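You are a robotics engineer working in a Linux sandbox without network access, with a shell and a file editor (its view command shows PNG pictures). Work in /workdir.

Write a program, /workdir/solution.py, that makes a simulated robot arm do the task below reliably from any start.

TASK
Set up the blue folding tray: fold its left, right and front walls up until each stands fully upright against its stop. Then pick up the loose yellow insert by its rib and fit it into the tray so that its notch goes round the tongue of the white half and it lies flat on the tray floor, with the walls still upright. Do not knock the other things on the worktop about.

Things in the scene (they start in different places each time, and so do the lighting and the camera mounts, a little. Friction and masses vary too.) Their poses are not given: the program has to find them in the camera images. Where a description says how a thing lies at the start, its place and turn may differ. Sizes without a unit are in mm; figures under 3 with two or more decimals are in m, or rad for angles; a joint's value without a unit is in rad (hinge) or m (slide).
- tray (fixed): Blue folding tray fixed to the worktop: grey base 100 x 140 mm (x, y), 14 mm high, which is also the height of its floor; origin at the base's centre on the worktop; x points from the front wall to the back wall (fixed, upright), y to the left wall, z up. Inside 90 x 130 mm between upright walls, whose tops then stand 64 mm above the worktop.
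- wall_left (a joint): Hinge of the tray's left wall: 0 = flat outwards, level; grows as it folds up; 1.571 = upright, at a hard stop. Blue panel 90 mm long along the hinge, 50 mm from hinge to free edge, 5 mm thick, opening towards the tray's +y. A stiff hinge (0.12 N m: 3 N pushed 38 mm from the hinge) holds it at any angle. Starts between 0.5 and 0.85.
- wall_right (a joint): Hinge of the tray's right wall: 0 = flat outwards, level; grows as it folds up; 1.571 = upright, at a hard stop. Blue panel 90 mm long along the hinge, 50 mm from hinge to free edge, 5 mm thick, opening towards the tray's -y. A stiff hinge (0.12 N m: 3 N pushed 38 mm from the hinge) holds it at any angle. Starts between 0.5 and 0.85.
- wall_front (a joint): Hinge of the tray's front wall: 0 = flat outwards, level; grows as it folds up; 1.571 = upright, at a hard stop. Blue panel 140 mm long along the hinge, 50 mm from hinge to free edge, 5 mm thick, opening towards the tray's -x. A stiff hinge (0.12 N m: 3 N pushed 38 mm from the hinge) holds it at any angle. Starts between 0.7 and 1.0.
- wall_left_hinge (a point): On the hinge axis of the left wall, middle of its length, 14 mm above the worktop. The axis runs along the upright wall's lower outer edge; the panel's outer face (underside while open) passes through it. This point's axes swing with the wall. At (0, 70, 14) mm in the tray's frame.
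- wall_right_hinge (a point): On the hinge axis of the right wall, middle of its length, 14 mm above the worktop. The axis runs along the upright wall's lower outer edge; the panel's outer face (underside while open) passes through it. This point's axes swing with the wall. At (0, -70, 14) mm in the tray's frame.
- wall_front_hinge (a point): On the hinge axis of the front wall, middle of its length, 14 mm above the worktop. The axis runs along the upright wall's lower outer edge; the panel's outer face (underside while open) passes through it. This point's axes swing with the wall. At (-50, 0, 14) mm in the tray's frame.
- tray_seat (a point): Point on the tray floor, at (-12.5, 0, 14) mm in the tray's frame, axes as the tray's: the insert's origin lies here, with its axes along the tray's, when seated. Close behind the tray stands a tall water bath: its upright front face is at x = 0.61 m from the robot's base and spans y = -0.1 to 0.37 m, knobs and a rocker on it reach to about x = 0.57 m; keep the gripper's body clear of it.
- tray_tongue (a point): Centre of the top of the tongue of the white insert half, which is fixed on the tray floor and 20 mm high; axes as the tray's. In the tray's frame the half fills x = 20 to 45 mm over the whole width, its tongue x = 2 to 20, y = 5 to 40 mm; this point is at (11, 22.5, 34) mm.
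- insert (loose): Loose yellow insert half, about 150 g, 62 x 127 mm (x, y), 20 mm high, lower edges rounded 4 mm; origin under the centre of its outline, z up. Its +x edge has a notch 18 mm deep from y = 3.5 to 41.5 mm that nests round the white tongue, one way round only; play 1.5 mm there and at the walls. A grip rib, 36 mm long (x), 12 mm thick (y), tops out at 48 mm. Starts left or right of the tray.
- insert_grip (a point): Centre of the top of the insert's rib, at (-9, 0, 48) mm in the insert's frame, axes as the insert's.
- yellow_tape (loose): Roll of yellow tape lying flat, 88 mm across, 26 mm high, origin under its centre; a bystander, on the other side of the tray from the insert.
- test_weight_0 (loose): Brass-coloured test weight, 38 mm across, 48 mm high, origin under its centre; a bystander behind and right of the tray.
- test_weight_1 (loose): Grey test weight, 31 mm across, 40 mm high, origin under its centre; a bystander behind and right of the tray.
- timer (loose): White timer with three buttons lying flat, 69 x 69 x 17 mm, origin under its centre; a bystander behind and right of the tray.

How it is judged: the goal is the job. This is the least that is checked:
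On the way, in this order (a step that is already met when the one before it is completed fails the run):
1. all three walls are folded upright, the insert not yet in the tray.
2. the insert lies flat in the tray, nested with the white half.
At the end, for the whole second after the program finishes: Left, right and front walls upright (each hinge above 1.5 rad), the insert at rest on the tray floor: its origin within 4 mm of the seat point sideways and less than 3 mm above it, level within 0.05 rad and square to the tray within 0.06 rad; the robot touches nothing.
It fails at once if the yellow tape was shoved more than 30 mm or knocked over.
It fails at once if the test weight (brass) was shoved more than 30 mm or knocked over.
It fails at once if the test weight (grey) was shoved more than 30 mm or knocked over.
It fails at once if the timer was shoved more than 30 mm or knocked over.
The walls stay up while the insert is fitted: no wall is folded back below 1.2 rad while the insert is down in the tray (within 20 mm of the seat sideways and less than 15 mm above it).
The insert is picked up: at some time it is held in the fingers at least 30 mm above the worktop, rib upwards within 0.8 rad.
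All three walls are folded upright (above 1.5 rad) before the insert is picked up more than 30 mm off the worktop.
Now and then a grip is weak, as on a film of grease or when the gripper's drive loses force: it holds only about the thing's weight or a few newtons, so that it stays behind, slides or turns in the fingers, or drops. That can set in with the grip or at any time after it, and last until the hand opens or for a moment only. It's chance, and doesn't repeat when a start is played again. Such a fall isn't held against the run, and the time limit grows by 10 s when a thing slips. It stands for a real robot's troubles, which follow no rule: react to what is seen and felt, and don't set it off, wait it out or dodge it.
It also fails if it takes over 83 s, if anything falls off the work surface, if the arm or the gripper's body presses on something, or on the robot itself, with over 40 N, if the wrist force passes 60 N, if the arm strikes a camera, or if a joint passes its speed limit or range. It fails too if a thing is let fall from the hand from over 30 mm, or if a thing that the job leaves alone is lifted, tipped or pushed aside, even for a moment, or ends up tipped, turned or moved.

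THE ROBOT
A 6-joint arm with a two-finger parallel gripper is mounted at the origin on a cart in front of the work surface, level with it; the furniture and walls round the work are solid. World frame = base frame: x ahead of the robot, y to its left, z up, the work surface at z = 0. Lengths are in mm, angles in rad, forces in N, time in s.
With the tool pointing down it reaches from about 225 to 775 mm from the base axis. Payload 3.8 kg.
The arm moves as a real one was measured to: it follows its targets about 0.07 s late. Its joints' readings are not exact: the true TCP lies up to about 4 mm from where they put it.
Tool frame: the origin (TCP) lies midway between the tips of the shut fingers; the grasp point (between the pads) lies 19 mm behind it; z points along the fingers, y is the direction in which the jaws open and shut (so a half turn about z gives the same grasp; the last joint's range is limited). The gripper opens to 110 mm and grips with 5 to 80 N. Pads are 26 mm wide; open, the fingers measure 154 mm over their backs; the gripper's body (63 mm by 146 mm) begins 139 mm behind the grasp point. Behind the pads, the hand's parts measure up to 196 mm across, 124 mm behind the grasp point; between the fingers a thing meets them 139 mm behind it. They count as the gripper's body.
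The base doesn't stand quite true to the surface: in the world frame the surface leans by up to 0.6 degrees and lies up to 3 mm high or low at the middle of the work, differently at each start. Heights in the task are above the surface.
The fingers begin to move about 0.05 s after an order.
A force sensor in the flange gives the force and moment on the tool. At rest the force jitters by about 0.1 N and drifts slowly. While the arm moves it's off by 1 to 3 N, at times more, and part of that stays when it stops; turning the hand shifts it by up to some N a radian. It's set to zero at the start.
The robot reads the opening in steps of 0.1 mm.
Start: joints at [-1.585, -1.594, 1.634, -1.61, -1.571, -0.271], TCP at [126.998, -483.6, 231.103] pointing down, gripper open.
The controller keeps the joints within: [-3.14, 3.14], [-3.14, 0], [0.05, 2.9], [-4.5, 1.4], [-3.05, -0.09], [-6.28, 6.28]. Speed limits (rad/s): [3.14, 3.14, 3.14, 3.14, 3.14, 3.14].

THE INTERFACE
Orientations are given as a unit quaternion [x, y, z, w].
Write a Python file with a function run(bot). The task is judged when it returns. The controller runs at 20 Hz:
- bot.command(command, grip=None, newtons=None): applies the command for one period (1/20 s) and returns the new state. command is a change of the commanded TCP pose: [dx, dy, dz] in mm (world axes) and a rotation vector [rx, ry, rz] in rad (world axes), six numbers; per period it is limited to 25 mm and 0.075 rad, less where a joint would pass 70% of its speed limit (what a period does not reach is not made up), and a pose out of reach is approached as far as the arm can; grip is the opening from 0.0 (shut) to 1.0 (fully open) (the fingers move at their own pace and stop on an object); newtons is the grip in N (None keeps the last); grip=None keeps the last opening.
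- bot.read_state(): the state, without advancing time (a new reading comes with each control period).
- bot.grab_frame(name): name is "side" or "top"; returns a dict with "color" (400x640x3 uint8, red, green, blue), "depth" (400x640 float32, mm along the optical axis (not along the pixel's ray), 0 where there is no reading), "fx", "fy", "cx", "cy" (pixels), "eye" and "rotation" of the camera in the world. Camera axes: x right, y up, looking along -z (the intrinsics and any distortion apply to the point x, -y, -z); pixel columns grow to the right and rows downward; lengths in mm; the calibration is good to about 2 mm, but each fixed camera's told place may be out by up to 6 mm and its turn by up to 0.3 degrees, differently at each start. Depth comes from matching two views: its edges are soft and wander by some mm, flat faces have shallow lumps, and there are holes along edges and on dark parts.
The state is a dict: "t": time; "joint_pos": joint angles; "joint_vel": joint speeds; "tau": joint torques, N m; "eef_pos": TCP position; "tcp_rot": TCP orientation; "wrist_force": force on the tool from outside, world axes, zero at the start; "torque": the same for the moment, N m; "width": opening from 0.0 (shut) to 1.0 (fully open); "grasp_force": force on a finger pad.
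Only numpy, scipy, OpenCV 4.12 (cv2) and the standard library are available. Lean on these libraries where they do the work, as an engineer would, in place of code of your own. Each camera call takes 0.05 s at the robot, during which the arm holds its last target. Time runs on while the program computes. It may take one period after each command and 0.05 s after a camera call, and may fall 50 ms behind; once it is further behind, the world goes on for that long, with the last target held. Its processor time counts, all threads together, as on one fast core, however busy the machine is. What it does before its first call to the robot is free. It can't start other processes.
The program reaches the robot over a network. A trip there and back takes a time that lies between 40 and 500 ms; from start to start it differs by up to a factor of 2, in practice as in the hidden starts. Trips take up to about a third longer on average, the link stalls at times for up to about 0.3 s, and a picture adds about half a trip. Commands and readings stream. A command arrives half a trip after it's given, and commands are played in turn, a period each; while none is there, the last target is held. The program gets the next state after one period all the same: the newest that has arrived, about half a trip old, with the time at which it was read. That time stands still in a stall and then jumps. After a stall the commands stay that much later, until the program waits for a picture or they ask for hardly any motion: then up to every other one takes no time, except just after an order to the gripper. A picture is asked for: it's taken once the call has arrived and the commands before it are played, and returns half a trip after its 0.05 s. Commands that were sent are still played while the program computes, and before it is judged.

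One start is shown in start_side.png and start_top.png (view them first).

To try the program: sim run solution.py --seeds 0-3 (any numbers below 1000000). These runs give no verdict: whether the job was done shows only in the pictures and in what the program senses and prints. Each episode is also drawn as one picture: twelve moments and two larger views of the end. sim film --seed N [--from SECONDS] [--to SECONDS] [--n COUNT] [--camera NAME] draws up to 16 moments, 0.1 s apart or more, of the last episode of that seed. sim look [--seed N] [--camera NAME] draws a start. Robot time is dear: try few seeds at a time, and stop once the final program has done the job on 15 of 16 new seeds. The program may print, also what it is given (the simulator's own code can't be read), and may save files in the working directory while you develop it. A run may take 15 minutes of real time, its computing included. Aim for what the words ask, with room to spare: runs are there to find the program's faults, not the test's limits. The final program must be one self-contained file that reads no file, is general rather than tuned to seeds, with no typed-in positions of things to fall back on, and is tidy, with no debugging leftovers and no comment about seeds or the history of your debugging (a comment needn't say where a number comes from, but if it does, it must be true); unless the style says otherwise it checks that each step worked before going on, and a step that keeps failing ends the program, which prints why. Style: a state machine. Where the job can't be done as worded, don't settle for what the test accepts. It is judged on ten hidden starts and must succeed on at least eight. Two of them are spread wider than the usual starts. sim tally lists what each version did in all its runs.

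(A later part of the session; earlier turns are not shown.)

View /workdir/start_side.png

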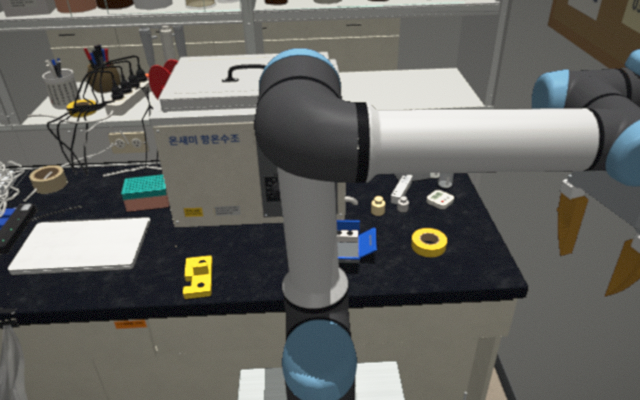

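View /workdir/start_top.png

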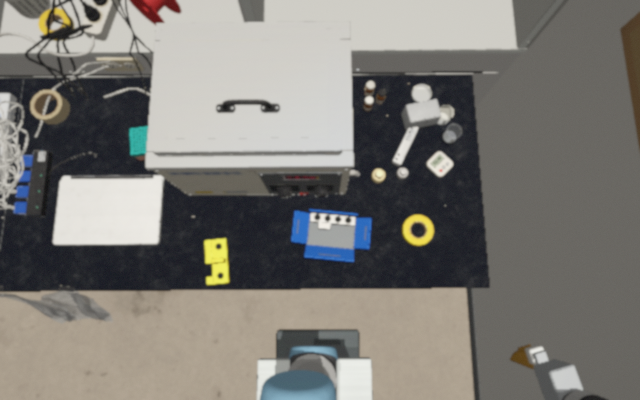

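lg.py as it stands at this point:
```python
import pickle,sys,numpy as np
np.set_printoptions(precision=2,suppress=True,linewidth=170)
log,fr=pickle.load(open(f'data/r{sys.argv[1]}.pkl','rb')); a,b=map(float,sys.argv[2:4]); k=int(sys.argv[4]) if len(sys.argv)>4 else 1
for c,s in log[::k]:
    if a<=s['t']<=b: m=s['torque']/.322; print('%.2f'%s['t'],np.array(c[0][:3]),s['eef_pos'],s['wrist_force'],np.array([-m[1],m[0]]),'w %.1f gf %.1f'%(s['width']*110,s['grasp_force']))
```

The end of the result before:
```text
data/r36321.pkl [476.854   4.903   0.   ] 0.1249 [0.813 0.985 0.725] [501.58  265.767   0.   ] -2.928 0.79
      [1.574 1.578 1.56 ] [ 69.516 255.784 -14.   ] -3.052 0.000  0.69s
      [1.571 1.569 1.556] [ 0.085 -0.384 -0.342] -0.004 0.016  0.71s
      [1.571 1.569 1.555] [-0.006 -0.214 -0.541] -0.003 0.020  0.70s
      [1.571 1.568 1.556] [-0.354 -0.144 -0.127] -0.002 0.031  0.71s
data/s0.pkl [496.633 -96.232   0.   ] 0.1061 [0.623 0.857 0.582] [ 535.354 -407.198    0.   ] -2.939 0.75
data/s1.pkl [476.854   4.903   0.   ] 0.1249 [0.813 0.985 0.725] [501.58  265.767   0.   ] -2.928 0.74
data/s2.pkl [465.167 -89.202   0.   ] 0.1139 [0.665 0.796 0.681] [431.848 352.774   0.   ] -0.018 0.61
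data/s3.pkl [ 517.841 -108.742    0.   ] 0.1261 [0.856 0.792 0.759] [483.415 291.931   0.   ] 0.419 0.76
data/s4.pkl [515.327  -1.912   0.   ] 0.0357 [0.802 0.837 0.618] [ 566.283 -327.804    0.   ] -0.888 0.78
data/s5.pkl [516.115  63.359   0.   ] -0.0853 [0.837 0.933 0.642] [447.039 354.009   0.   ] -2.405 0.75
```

```bash
cd /workdir; cat solution.py devtail.py > dev.py; for s in 10 13 24; do sim run dev.py --seeds $s; done
```

```text
seed 10: ran (43.32 s, 1.25 s of it while the program computed)
  peaks (forces smoothed over 0.04 s; joint_speed as a share of its limit): {'wrist_N': 29.23, 'joint_speed': 0.64}
  printed:
      0.0 s  look
             walls [0.88 0.92 0.79], insert [138.4 428.2 -14. ] from its seat, turned -2.77, tilted 0.00
      0.0 s  register
               touch [ 0.  0. -1.] from [-13. -35.  25.] -> [-12.93 -35.11  14.42] end [-13.   -35.    14.42] w 0.4 gf 9.3 t 5.1
               touch [ 1. -0. -0.] from [-10. -40.  24.] -> [  4.39 -40.    23.92] end [  4.39 -40.    24.  ] w 0.4 gf 6.4 t 6.5
               touch [-0.  1. -0.] from [  2. -19.  24.] -> [ 2.   -4.31 24.05] end [ 2.   -4.31 24.  ] w 0.4 gf 2.2 t 8.3
               touch [ 1. -0. -0.] from [-15.  32.  24.] -> [-9.14 32.   23.95] end [-9.14 32.   24.  ] w 0.4 gf 5.5 t 9.7
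      9.9 s  fold
               touch [ 0. -1.  0.] from [-20.    47.49  51.88] -> [-19.89  43.74  51.81] end [-20.    43.74  51.88] w 52.1 gf 5.6 t 13.2
     13.4 s  fold
               touch [ 1. -0. -0.] from [-64.72   0.    51.88] -> [-60.74  -0.14  51.87] end [-60.74  -0.    51.88] w 50.1 gf 5.9 t 16.6
     16.8 s  fold
               touch [-0.  1. -0.] from [-20.   -45.88  51.88] -> [-19.86 -41.82  52.37] end [-20.   -41.82  51.88] w 55.4 gf 4.9 t 20.3
     20.5 s  withdraw
     22.4 s  look
             walls [1.57 1.57 1.57], insert [138.3 428.1 -14. ] from its seat, turned -2.77, tilted 0.00
     22.4 s  grasp
               touch [ 0.  0. -1.] from [130.98 429.81  28.  ] -> [131.16 429.84  17.71] end [130.98 429.81  17.71] w 38.0 gf 9.4 t 27.8
     28.5 s  carry
               touch [ 0.  0. -1.] from [ -9.5    0.   109.54] -> None end [-9.5  0.  72. ] w 9.7 gf 50.0 t 34.7
     34.7 s  align
               touch [ 1. -0. -0.] from [ 1.  0. 72.] -> [11.44  0.13 71.8 ] end [11.44  0.   72.  ] w 9.7 gf 50.0 t 35.9
     36.4 s  seat
               touch [ 0.  0. -1.] from [-15.06   0.    72.  ] -> [-14.85  -0.04  36.48] end [-15.06   0.    36.48] w 9.7 gf 50.0 t 39.0
     39.5 s  withdraw
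     41.5 s  look
             walls [1.56 1.58 1.57], insert [-0.   1.  -0.2] from its seat, turned 0.01, tilted 0.03
    Done: the walls are upright and the insert is seated.
    key 35065 tray [ 447.01 -149.02    0.41] yaw 0.216 offset [-4.   -3.3  -3.21] dyaw 0.0012
seed 10 drawn, picture: /workdir/pics/film_9_10.png
1 run
seed 13: ran (45.21 s, 1.03 s of it while the program computed)
  peaks (forces smoothed over 0.04 s; joint_speed as a share of its limit): {'wrist_N': 31.85, 'joint_speed': 0.36}
  printed:
      0.0 s  look
             walls [0.87 0.91 0.55], insert [ -6.7 310.1 -14. ] from its seat, turned 2.44, tilted 0.00
      0.0 s  register
               touch [ 0. -0. -1.] from [-13. -35.  25.] -> [-12.79 -35.02  12.98] end [-13.   -35.    12.98] w 0.4 gf 11.3 t 5.3
               touch [ 1.  0. -0.] from [-10. -40.  24.] -> [  1.76 -40.02  23.97] end [  1.76 -40.    24.  ] w 0.4 gf 4.8 t 6.6
               touch [0. 1. 0.] from [  2. -19.  24.] -> [ 2.01 -5.43 24.02] end [ 2.   -5.43 24.  ] w 0.4 gf 3.6 t 8.3
               touch [ 1.  0. -0.] from [-15.  32.  24.] -> [-8.95 32.   23.95] end [-8.95 32.   24.  ] w 0.4 gf 5.1 t 9.7
      9.9 s  fold
               touch [-0. -1. -0.] from [-20.    47.35  51.88] -> [-19.83  43.25  52.11] end [-20.    43.25  51.88] w 52.4 gf 5.1 t 13.2
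     13.4 s  fold
               touch [ 1.  0. -0.] from [-64.72   0.    51.88] -> [-60.76   0.03  51.59] end [-60.76   0.    51.88] w 50.8 gf 7.9 t 16.5
     16.7 s  fold
               touch [0. 1. 0.] from [-20.   -42.13  54.93] -> [-19.7  -38.11  55.22] end [-20.   -38.11  54.93] w 62.9 gf 4.8 t 20.5
     20.7 s  withdraw
     22.5 s  look
             walls [1.57 1.57 1.57], insert [ -6.7 310.1 -14. ] from its seat, turned 2.44, tilted 0.00
     22.5 s  grasp
               touch [-0. -0. -1.] from [-21.21 306.2   27.99] -> [-21.09 306.27  19.85] end [-21.21 306.2   19.85] w 38.0 gf 7.9 t 29.1
     29.8 s  carry
               touch [ 0. -0. -1.] from [ -9.5    0.   110.98] -> None end [-9.5 -0.  72. ] w 9.7 gf 50.0 t 35.7
     35.7 s  align
               touch [ 1.  0. -0.] from [ 1. -0. 72.] -> [13.82  0.01 71.67] end [13.82 -0.   72.  ] w 9.7 gf 50.0 t 37.1
     37.6 s  seat
               touch [ 0. -0. -1.] from [-12.68  -0.    72.  ] -> [-12.56   0.03  36.5 ] end [-12.68  -0.    36.5 ] w 9.7 gf 50.0 t 40.6
     41.2 s  withdraw
     43.3 s  look
             walls [1.57 1.56 1.57], insert [ 0.8 -0.3  0.5] from its seat, turned -0.01, tilted 0.01
    Done: the walls are upright and the insert is seated.
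    key 36029 tray [507.54  43.27  -1.01] yaw -0.123 offset [-7.51 -2.58 -7.94] dyaw -0.0015
seed 13 drawn, picture: /workdir/pics/film_10_13.png
1 run
seed 24: ran (44.05 s, 0.8 s of it while the program computed)
  peaks (forces smoothed over 0.04 s; joint_speed as a share of its limit): {'wrist_N': 25.28, 'joint_speed': 0.31}
  printed:
      0.0 s  look
             walls [0.73 1.01 0.62], insert [  76.5 -596.8  -14. ] from its seat, turned 0.12, tilted 0.00
      0.0 s  register
               touch [-0. -0. -1.] from [-13. -35.  25.] -> [-12.83 -34.99  14.13] end [-13.   -35.    14.13] w 0.4 gf 9.9 t 5.5
               touch [1. 0. 0.] from [-10. -40.  24.] -> [ 11.96 -40.    23.87] end [ 11.96 -40.    24.  ] w 0.4 gf 5.8 t 7.5
               touch [0. 1. 0.] from [  2. -19.  24.] -> [  2.02 -10.48  24.  ] end [  2.   -10.48  24.  ] w 0.4 gf 3.2 t 8.9
               touch [1. 0. 0.] from [-15.  32.  24.] -> [-8.74 32.02 23.88] end [-8.74 32.   24.  ] w 0.4 gf 5.6 t 10.4
     10.6 s  fold
               touch [ 0. -1. -0.] from [-20.    44.93  51.88] -> [-19.84  40.95  52.18] end [-20.    40.95  51.88] w 57.2 gf 5.7 t 14.2
     14.4 s  fold
               touch [ 1. -0.  0.] from [-64.72   0.    51.88] -> [-60.89   0.06  51.64] end [-60.89   0.    51.88] w 46.4 gf 6.6 t 17.6
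     17.8 s  fold
               touch [-0.  1.  0.] from [-20.   -43.18  51.88] -> [-19.71 -39.29  52.08] end [-20.   -39.29  51.88] w 60.7 gf 5.0 t 21.5
     21.7 s  withdraw
     23.6 s  look
             walls [1.58 1.57 1.57], insert [  76.6 -596.9  -14. ] from its seat, turned 0.12, tilted 0.00
     23.6 s  grasp
               touch [-0. -0. -1.] from [  62.01 -597.2    28.  ] -> [  62.11 -597.29   21.71] end [  62.01 -597.2    21.71] w 38.0 gf 6.8 t 28.4
     29.1 s  carry
               touch [-0. -0. -1.] from [ -9.5    0.   109.99] -> None end [-9.5 -0.  72. ] w 9.7 gf 50.0 t 35.2
     35.2 s  align
               touch [ 1. -0.  0.] from [ 1. -0. 72.] -> [11.31  0.02 71.72] end [11.31 -0.   72.  ] w 9.7 gf 50.0 t 36.5
     37.0 s  seat
               touch [-0. -0. -1.] from [-15.19  -0.    72.  ] -> [-15.08   0.05  36.28] end [-15.19  -0.    36.28] w 9.7 gf 50.0 t 39.6
     40.1 s  withdraw
     42.2 s  look
             walls [1.58 1.57 1.57], insert [0.3 0.7 0.1] from its seat, turned -0.01, tilted 0.02
    Done: the walls are upright and the insert is seated.
    key 34237 tray [485.46 173.75   0.05] yaw -0.051 offset [ 2.77 -8.62 -6.84] dyaw -0.0049
seed 24 drawn, picture: /workdir/pics/film_11_24.png
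1 run
```

View /workdir/pics/film_9_10.png

```bash
cd /workdir; sim tally; python3 lg.py 35065 36.4 39.6 2; python3 lg.py 36029 22.5 29.5 4
```

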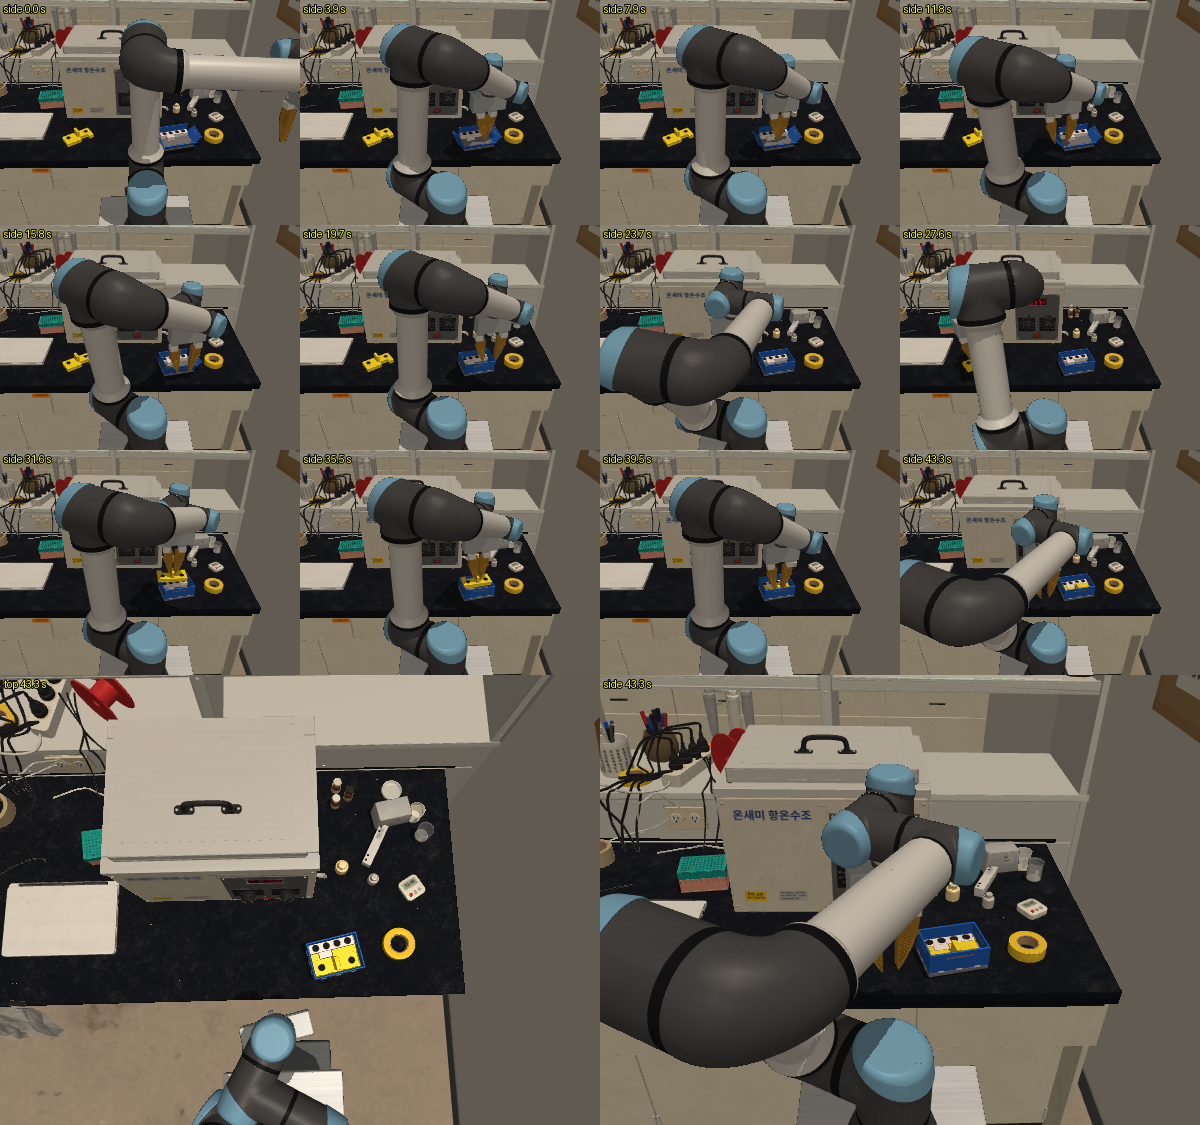

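```text
version 1, probe.py: 6 runs, on seeds 0-5; peak wrist force 2 N, highest fall 0 mm, largest shift of a thing to be left alone 0 mm
version 2, p1.py: 1 runs, on seeds 1; peak wrist force 22 N, highest fall 0 mm, largest shift of a thing to be left alone 0 mm
version 3, dev.py: 1 runs, on seeds 1; peak wrist force 31 N, highest fall 0 mm, largest shift of a thing to be left alone 0 mm
version 4, dev.py: 3 runs, on seeds 10,13,24; peak wrist force 32 N, highest fall 0 mm, largest shift of a thing to be left alone 0 mm
The program as it stands hasn't run.
36.44 [-0.67 -0.15  0.  ] [ 436.03 -152.03   72.34] [ 1.25 -4.06 -2.25] [-0.51  0.03] w 9.7 gf 50.0
36.54 [0. 0. 0.] [ 432.89 -152.76   72.44] [ 0.14 -2.82 -1.39] [-0.39  0.03] w 9.7 gf 50.0
36.64 [-0.01  0.01 -0.8 ] [ 432.65 -152.81   72.41] [ 0.2  -2.83 -1.62] [-0.05  0.07] w 9.7 gf 50.0
36.74 [-0.01  0.01 -0.8 ] [ 432.72 -152.82   71.75] [ 1.61 -2.66 -1.01] [-0.04  0.07] w 9.7 gf 50.0
36.84 [-0.01  0.01 -0.8 ] [ 432.67 -152.76   70.12] [ 1.48 -3.25 -1.52] [-0.09  0.13] w 9.7 gf 50.0
36.94 [-0.01  0.01 -0.8 ] [ 432.65 -152.74   68.51] [ 1.42 -2.78 -1.05] [-0.05  0.13] w 9.7 gf 50.0
37.04 [-0.01  0.01 -0.8 ] [ 432.63 -152.71   66.9 ] [ 1.88 -2.76 -1.31] [-0.05  0.14] w 9.7 gf 50.0
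37.14 [-0.01  0.01 -0.8 ] [ 432.63 -152.71   65.32] [ 0.88 -3.24 -1.17] [-0.08  0.08] w 9.7 gf 50.0
37.24 [-0.01  0.01 -0.8 ] [ 432.6 -152.7   63.7] [ 1.41 -2.54 -1.14] [-0.03  0.14] w 9.7 gf 50.0
37.34 [-0.01  0.01 -0.8 ] [ 432.59 -152.7    62.1 ] [ 0.98 -3.06 -1.23] [-0.08  0.08] w 9.7 gf 50.0
37.44 [-0.01  0.01 -0.8 ] [ 432.59 -152.67   60.51] [ 1.35 -2.73 -1.5 ] [-0.09  0.05] w 9.7 gf 50.0
37.54 [-0.01  0.01 -0.8 ] [ 432.58 -152.65   58.9 ] [ 1.33 -2.88 -1.47] [-0.06  0.04] w 9.7 gf 50.0
37.64 [-0.01  0.01 -0.8 ] [ 432.56 -152.65   57.3 ] [ 0.79 -2.58 -1.41] [-0.07  0.08] w 9.7 gf 50.0
37.74 [-0.01  0.01 -0.8 ] [ 432.56 -152.61   55.69] [ 1.05 -2.26 -1.88] [-0.03  0.05] w 9.7 gf 50.0
37.84 [-0.01  0.01 -0.8 ] [ 432.54 -152.62   54.1 ] [ 0.53 -2.78 -1.09] [-0.03  0.1 ] w 9.7 gf 50.0
37.94 [-0.01  0.01 -0.8 ] [ 432.53 -152.61   52.5 ] [ 1.81 -2.41 -1.81] [-0.12  0.06] w 9.7 gf 50.0
38.04 [-0.01  0.01 -0.8 ] [ 432.52 -152.59   50.9 ] [ 0.56 -2.59 -2.2 ] [-0.07  0.03] w 9.7 gf 50.0
38.14 [-0.01  0.01 -0.8 ] [ 432.51 -152.58   49.29] [ 0.51 -3.03 -1.34] [-0.05  0.08] w 9.7 gf 50.0
38.24 [-0.01  0.01 -0.8 ] [ 432.49 -152.55   47.69] [ 1.75 -3.11 -1.08] [-0.09  0.14] w 9.7 gf 50.0
38.34 [-0.01  0.01 -0.8 ] [ 432.47 -152.55   46.09] [ 0.96 -2.31 -1.68] [-0.04  0.05] w 9.7 gf 50.0
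38.44 [-0.01  0.01 -0.8 ] [ 432.48 -152.55   44.51] [ 1.3  -3.25 -1.38] [-0.07  0.07] w 9.7 gf 50.0
38.54 [-0.01  0.01 -0.8 ] [ 432.45 -152.53   42.89] [ 1.08 -3.18 -1.65] [-0.04  0.09] w 9.7 gf 50.0
38.64 [-0.01  0.01 -0.8 ] [ 432.46 -152.51   41.31] [ 1.28 -3.37 -1.01] [-0.06  0.09] w 9.7 gf 50.0
38.74 [-0.01  0.01 -0.8 ] [ 432.45 -152.5    39.71] [ 1.48 -3.05 -2.04] [-0.07  0.06] w 9.7 gf 50.0
38.84 [-0.01  0.01 -0.8 ] [ 432.45 -152.46   38.11] [ 0.75 -2.72 -1.2 ] [-0.05  0.08] w 9.7 gf 50.0
38.94 [-0.01  0.01 -0.8 ] [ 432.43 -152.46   36.5 ] [ 0.71 -1.86  1.  ] [-0.41  0.6 ] w 9.7 gf 50.0
39.04 [ 0.02 -0.02  2.88] [ 433.1  -152.81   35.89] [-5.14  2.52 30.09] [-6.84  5.88] w 9.7 gf 50.0
39.14 [0. 0. 0.] [ 432.67 -152.58   36.59] [ 0.42 -2.85 -1.05] [-0.34  0.31] w 9.7 gf 50.0
39.24 [0. 0. 0.] [ 432.6  -152.58   37.06] [ 0.71 -2.74  0.33] [-0.   0.1] w 26.0 gf 0.0
39.34 [0. 0. 0.] [ 432.54 -152.55   37.  ] [ 0.58 -2.57  0.55] [0.01 0.1 ] w 29.5 gf 0.0
39.44 [0. 0. 0.] [ 432.52 -152.56   36.98] [ 0.72 -2.77  0.24] [0.01 0.11] w 29.9 gf 0.0
39.54 [0. 0. 0.] [ 432.52 -152.55   36.97] [ 0.63 -2.51  0.74] [-0.   0.1] w 30.0 gf 0.0
23.17 [0. 0. 0.] [280.    -0.01 130.01] [ 2.14 -2.72  0.05] [-0.02 -0.05] w 42.7 gf 0.0
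23.37 [ 3.33  4.72 -0.27] [282.19   2.97 129.86] [ 1.19 -3.16 -0.11] [-0.28 -0.43] w 38.0 gf 0.0
23.57 [ 6.66  9.44 -0.54] [297.52  24.47 128.7 ] [ 1.97 -3.63 -0.04] [-0.26 -0.43] w 38.0 gf 0.0
23.77 [ 6.66  9.44 -0.54] [323.45  61.36 126.58] [ 3.71 -3.85  0.21] [ 0.01 -0.04] w 38.0 gf 0.0
23.97 [ 6.66  9.44 -0.54] [350.11  99.19 124.38] [ 4.23 -3.61  0.15] [-0.01 -0.05] w 38.0 gf 0.0
24.17 [ 6.66  9.44 -0.54] [376.76 136.97 122.22] [ 2.73 -2.42  0.78] [-0.02 -0.01] w 38.0 gf 0.0
24.37 [ 6.66  9.44 -0.54] [403.44 174.77 120.06] [ 6.86 -2.44  0.29] [-0.03  0.09] w 38.0 gf 0.0
24.57 [ 6.66  9.44 -0.54] [430.08 212.55 117.88] [ 6.41 -2.    0.19] [-0.13  0.02] w 38.0 gf 0.0
24.77 [ 6.66  9.44 -0.54] [456.74 250.36 115.71] [ 6.22 -1.12 -0.29] [-0.15 -0.03] w 38.0 gf 0.0
24.97 [ 6.66  9.44 -0.54] [483.4  288.13 113.56] [6.72 1.29 0.47] [-0.17  0.05] w 38.0 gf 0.0
25.17 [ 4.28  6.07 -0.35] [509.35 324.93 111.37] [6.91 0.8  0.98] [-0.04  0.3 ] w 38.0 gf 0.0
25.37 [ 0.48  0.67 -0.04] [524.5  346.54 110.  ] [ 6.33  1.26 -0.54] [0.04 0.25] w 38.0 gf 0.0
25.57 [ 0.03  0.   -1.  ] [526.6  349.47 109.91] [6.64 0.42 0.46] [-0.28 -0.07] w 38.0 gf 0.0
25.77 [ 0.23  0.02 -7.37] [527.25 349.57 100.85] [6.65 0.73 2.48] [-0.21 -0.07] w 38.0 gf 0.0
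25.97 [ 0.16  0.02 -5.01] [527.82 349.54  71.87] [6.66 1.12 0.52] [-0.26 -0.05] w 38.0 gf 0.0
26.17 [0. 0. 0.] [528.05 349.47  55.71] [ 6.59  0.94 -0.54] [-0.23 -0.12] w 38.0 gf 0.0
26.37 [ 0.11  0.01 -3.48] [528.45 349.64  54.93] [6.61 0.74 0.75] [-0.2  -0.07] w 38.0 gf 0.0
26.57 [ 0.11  0.01 -3.62] [528.75 349.63  42.37] [5.87 1.1  0.02] [-0.29 -0.11] w 38.0 gf 0.0
26.77 [0. 0. 0.] [528.96 349.59  29.68] [5.85 0.65 0.15] [-0.35 -0.05] w 38.0 gf 0.0
26.97 [0. 0. 0.] [529.1  349.63  28.78] [ 6.5   1.51 -0.23] [-0.32 -0.17] w 11.5 gf 5.0
27.17 [0. 0. 0.] [529.11 349.64  28.78] [6.49 1.17 0.04] [-0.29 -0.17] w 11.5 gf 5.0
27.37 [-1.71  0.    0.  ] [528.36 349.64  28.77] [ 6.83  1.39 -0.07] [ 0.04 -0.15] w 11.5 gf 5.0
27.57 [0. 0. 0.] [524.34 349.63  28.93] [7.4  0.91 0.6 ] [ 0.49 -0.21] w 10.3 gf 15.6
27.77 [0. 0. 0.] [524.01 349.66  28.86] [7.15 0.84 0.69] [-0.07 -0.02] w 37.3 gf 0.0
27.97 [0. 0. 0.] [524.   349.68  28.84] [7.11 1.23 0.98] [-0.03 -0.03] w 38.0 gf 0.0
28.17 [-0.    0.   -0.12] [524.02 349.67  28.87] [7.12 1.37 1.36] [-0.04 -0.01] w 38.0 gf 0.0
28.37 [0. 0. 0.] [523.99 349.66  28.04] [6.62 0.8  0.44] [-0.03 -0.09] w 38.0 gf 0.0
28.57 [-0.   0.  -0.8] [524.06 349.69  27.11] [6.22 1.14 1.13] [-0.03 -0.06] w 38.0 gf 0.0
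28.77 [-0.   0.  -0.8] [523.99 349.68  23.85] [6.9  0.02 0.43] [-0.02 -0.07] w 38.0 gf 0.0
28.97 [-0.   0.  -0.8] [523.98 349.7   20.65] [ 7.56  0.69 -0.2 ] [ 0.05 -0.08] w 38.0 gf 0.0
29.17 [0.02 0.01 0.25] [524.37 349.87  19.15] [ 3.65 -0.71 12.43] [-3.5  -1.68] w 38.0 gf 6.4
29.37 [0. 0. 0.] [524.13 349.75  21.43] [ 7.23  0.61 -0.53] [ 0.04 -0.11] w 38.0 gf 0.0
```

```bash
cd /workdir; sim run dev.py --seeds 100-107 > o.txt; grep -v -E "touch|register|fold$|drawn" o.txt; cat > gf.py <<'E'
import pickle,glob,numpy as np,os,sys
for p in sorted(glob.glob('data/r*.pkl'),key=os.path.getmtime)[-int(sys.argv[1]):]:
    log,_=pickle.load(open(p,'rb'))
    a=np.array([(s['t'],c[1],c[2],s['width']*110,s['grasp_force']) for c,s in log])
    m=(a[:,1]==0)&(a[:,0]>22)&(a[:,2]>10)
    i=np.where(m)[0]; i=[k for k in i if m[k-10]]
    print(p,'w',a[i,3].min().round(1),a[i,3].max().round(1),'gf',a[i,4].min().round(1),'maxgap',np.diff(a[:,0]).max().round(2), 'odd',[round(float(a[k,0]),1) for k in i if abs(a[k,3]-9.7)>.25 or a[k,4]<45][::5][:12])
E
python3 gf.py 8
```

```text
seed 100: ran (45.24 s, 1.02 s of it while the program computed)
  peaks (forces smoothed over 0.04 s; joint_speed as a share of its limit): {'wrist_N': 25.01, 'joint_speed': 0.34}
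  printed:
      0.0 s  look
             walls [0.71 0.94 0.59], insert [ 10.9 380.8 -14. ] from its seat, turned -0.03, tilted 0.00
     23.2 s  withdraw
     25.1 s  look
             walls [1.56 1.57 1.57], insert [ 10.9 380.8 -14. ] from its seat, turned -0.03, tilted 0.00
     25.1 s  grasp
     30.6 s  carry
     36.3 s  align
     37.9 s  seat
     41.2 s  withdraw
     43.2 s  look
             walls [1.56 1.56 1.57], insert [-0.   0.   0.8] from its seat, turned 0.00, tilted 0.04
    Done: the walls are upright and the insert is seated.
    key 32853 tray [519.51 -48.89  -2.23] yaw 0.077 offset [-2.06  7.64 -0.96] dyaw -0.0002
seed 101: ran (45.51 s, 1.11 s of it while the program computed)
  peaks (forces smoothed over 0.04 s; joint_speed as a share of its limit): {'wrist_N': 27.54, 'joint_speed': 0.56}
  printed:
      0.0 s  look
             walls [0.51 1.01 0.73], insert [  25. -422.  -14.] from its seat, turned 1.55, tilted 0.00
     23.0 s  withdraw
     24.8 s  look
             walls [1.57 1.57 1.56], insert [  25.  -422.1  -14. ] from its seat, turned 1.55, tilted 0.00
     24.8 s  grasp
     30.6 s  carry
     36.8 s  align
     38.5 s  seat
     41.5 s  withdraw
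     43.5 s  look
             walls [1.57 1.56 1.57], insert [-0.4  0.2 -0.1] from its seat, turned -0.00, tilted 0.04
    Done: the walls are upright and the insert is seated.
    key 31953 tray [474.82 125.21  -5.87] yaw 0.140 offset [-5.06 -1.63  1.41] dyaw -0.0026
seed 102: ran (41.48 s, 1.0 s of it while the program computed)
  peaks (forces smoothed over 0.04 s; joint_speed as a share of its limit): {'wrist_N': 27.75, 'joint_speed': 0.64}
  printed:
      0.0 s  look
             walls [0.7  0.77 0.57], insert [-12.5 186.7 -14. ] from its seat, turned -1.21, tilted 0.00
     21.0 s  withdraw
     22.6 s  look
             walls [1.56 1.58 1.57], insert [-12.5 186.8 -14. ] from its seat, turned -1.21, tilted 0.00
     22.6 s  grasp
     27.9 s  carry
     33.1 s  align
     34.7 s  seat
     37.8 s  withdraw
     39.6 s  look
             walls [1.55 1.57 1.57], insert [ 0.9 -1.1  0.3] from its seat, turned -0.00, tilted 0.02
    Done: the walls are upright and the insert is seated.
    key 35809 tray [472.55  41.99  -3.26] yaw -0.104 offset [-10.18  -4.68  -3.65] dyaw -0.0033
seed 103: ran (53.53 s, 1.5 s of it while the program computed)
  peaks (forces smoothed over 0.04 s; joint_speed as a share of its limit): {'wrist_N': 26.37, 'joint_speed': 0.37}
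  printed:
      0.0 s  look
             walls [0.63 0.74 0.58], insert [ -50.3 -494.3  -14. ] from its seat, turned -2.30, tilted 0.00
     21.1 s  withdraw
     23.0 s  look
             walls [1.57 1.56 1.56], insert [ -50.2 -494.4  -14. ] from its seat, turned -2.30, tilted 0.00
     23.0 s  grasp
     28.9 s  carry
             carry failed: the insert slipped out of the fingers
     29.4 s  withdraw
     32.2 s  look
             walls [1.56 1.56 1.56], insert [ -47.  -497.2  -14. ] from its seat, turned -2.29, tilted 0.00
     32.2 s  grasp
     38.1 s  carry
     44.5 s  align
     46.4 s  seat
     49.5 s  withdraw
     51.5 s  look
             walls [1.56 1.56 1.55], insert [0.1 0.2 0.6] from its seat, turned -0.00, tilted 0.03
    Done: the walls are upright and the insert is seated.
    key 33215 tray [513.25  87.84  -4.57] yaw 0.178 offset [ -5.13 -13.03   1.73] dyaw -0.0018
seed 104: ran (45.72 s, 1.18 s of it while the program computed)
  peaks (forces smoothed over 0.04 s; joint_speed as a share of its limit): {'wrist_N': 27.77, 'joint_speed': 0.31}
  printed:
      0.0 s  look
             walls [0.69 0.86 0.59], insert [  32.4 -358.8  -14. ] from its seat, turned 0.04, tilted 0.00
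     23.5 s  withdraw
     25.3 s  look
             walls [1.57 1.57 1.56], insert [  32.5 -358.8  -14. ] from its seat, turned 0.05, tilted 0.00
     25.3 s  grasp
     30.9 s  carry
     36.5 s  align
     38.4 s  seat
     41.7 s  withdraw
     43.7 s  look
             walls [1.57 1.56 1.56], insert [ 0.1 -0.2 -0.5] from its seat, turned -0.01, tilted 0.02
    Done: the walls are upright and the insert is seated.
    key 33391 tray [526.06  42.67  -1.93] yaw -0.191 offset [ 2.53 -2.03 -0.27] dyaw -0.0065
seed 105: ran (42.53 s, 0.89 s of it while the program computed)
  peaks (forces smoothed over 0.04 s; joint_speed as a share of its limit): {'wrist_N': 23.01, 'joint_speed': 0.61}
  printed:
      0.0 s  look
             walls [0.68 0.94 0.67], insert [ 57.  274.7 -14. ] from its seat, turned -1.49, tilted 0.00
     20.4 s  withdraw
     22.1 s  look
             walls [1.56 1.56 1.56], insert [ 57.  274.8 -14. ] from its seat, turned -1.49, tilted 0.00
     22.1 s  grasp
     28.9 s  carry
     34.2 s  align
     35.8 s  seat
     38.9 s  withdraw
     40.7 s  look
             walls [1.56 1.56 1.56], insert [ 0.1 -0.6  0.1] from its seat, turned 0.00, tilted 0.01
    Done: the walls are upright and the insert is seated.
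    key 34544 tray [482.74 -59.26   1.55] yaw 0.003 offset [-9.09 -9.92 -2.95] dyaw 0.0038
seed 106: ran (44.33 s, 1.25 s of it while the program computed)
  peaks (forces smoothed over 0.04 s; joint_speed as a share of its limit): {'wrist_N': 25.31, 'joint_speed': 0.35}
  printed:
      0.0 s  look
             walls [0.54 0.97 0.59], insert [ 18.5 323.2 -14. ] from its seat, turned 2.26, tilted 0.00
     21.9 s  withdraw
     23.8 s  look
             walls [1.57 1.59 1.57], insert [ 18.5 323.2 -14. ] from its seat, turned 2.26, tilted 0.00
     23.8 s  grasp
     29.6 s  carry
     35.6 s  align
     37.4 s  seat
     40.4 s  withdraw
     42.4 s  look
             walls [1.57 1.57 1.57], insert [-0.8 -0.7  0.2] from its seat, turned -0.01, tilted 0.04
    Done: the walls are upright and the insert is seated.
    key 31037 tray [499.35 -81.67  -2.91] yaw 0.133 offset [-2.07  2.69 -1.87] dyaw 0.0012
seed 107: ran (42.88 s, 1.16 s of it while the program computed)
  peaks (forces smoothed over 0.04 s; joint_speed as a share of its limit): {'wrist_N': 33.89, 'joint_speed': 0.37}
  printed:
      0.0 s  look
             walls [0.81 0.77 0.82], insert [ -9.5 409.  -14. ] from its seat, turned 0.34, tilted 0.00
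     21.6 s  withdraw
     23.5 s  look
             walls [1.55 1.57 1.56], insert [ -9.5 409.  -14. ] from its seat, turned 0.34, tilted 0.00
     23.5 s  grasp
     28.7 s  carry
     34.2 s  align
     35.9 s  seat
     39.0 s  withdraw
     40.9 s  look
             walls [1.55 1.56 1.56], insert [ 0.2 -0.2  0.5] from its seat, turned -0.00, tilted 0.01
    Done: the walls are upright and the insert is seated.
    key 33323 tray [483.98 -50.56  -2.  ] yaw 0.116 offset [-5.69  3.89  5.16] dyaw 0.0008
8 run
data/r35809.pkl w 9.7 9.7 gf 50.0 maxgap 0.71 odd []
data/r31953.pkl w 8.9 11.4 gf 8.3 maxgap 0.69 odd [31.4, 31.6, 31.9, 32.1, 32.4, 32.6, 32.9, 33.1, 33.4, 33.6, 33.9, 34.1]
data/r32853.pkl w 9.7 9.7 gf 50.0 maxgap 0.68 odd []
data/r33215.pkl w 0.4 11.3 gf 0.0 maxgap 0.67 odd [28.9, 29.1, 29.4, 29.6, 29.9, 30.1, 30.4, 30.6, 30.9, 31.1, 31.4, 31.6]
data/r33391.pkl w 9.7 9.7 gf 50.0 maxgap 0.75 odd []
data/r34544.pkl w 9.7 9.7 gf 50.0 maxgap 0.6 odd []
data/r31037.pkl w 9.0 11.1 gf 11.2 maxgap 0.67 odd [38.2, 38.5, 38.7, 39.0, 39.2, 39.5, 39.7]
data/r33323.pkl w 9.7 9.7 gf 50.0 maxgap 0.63 odd []
```

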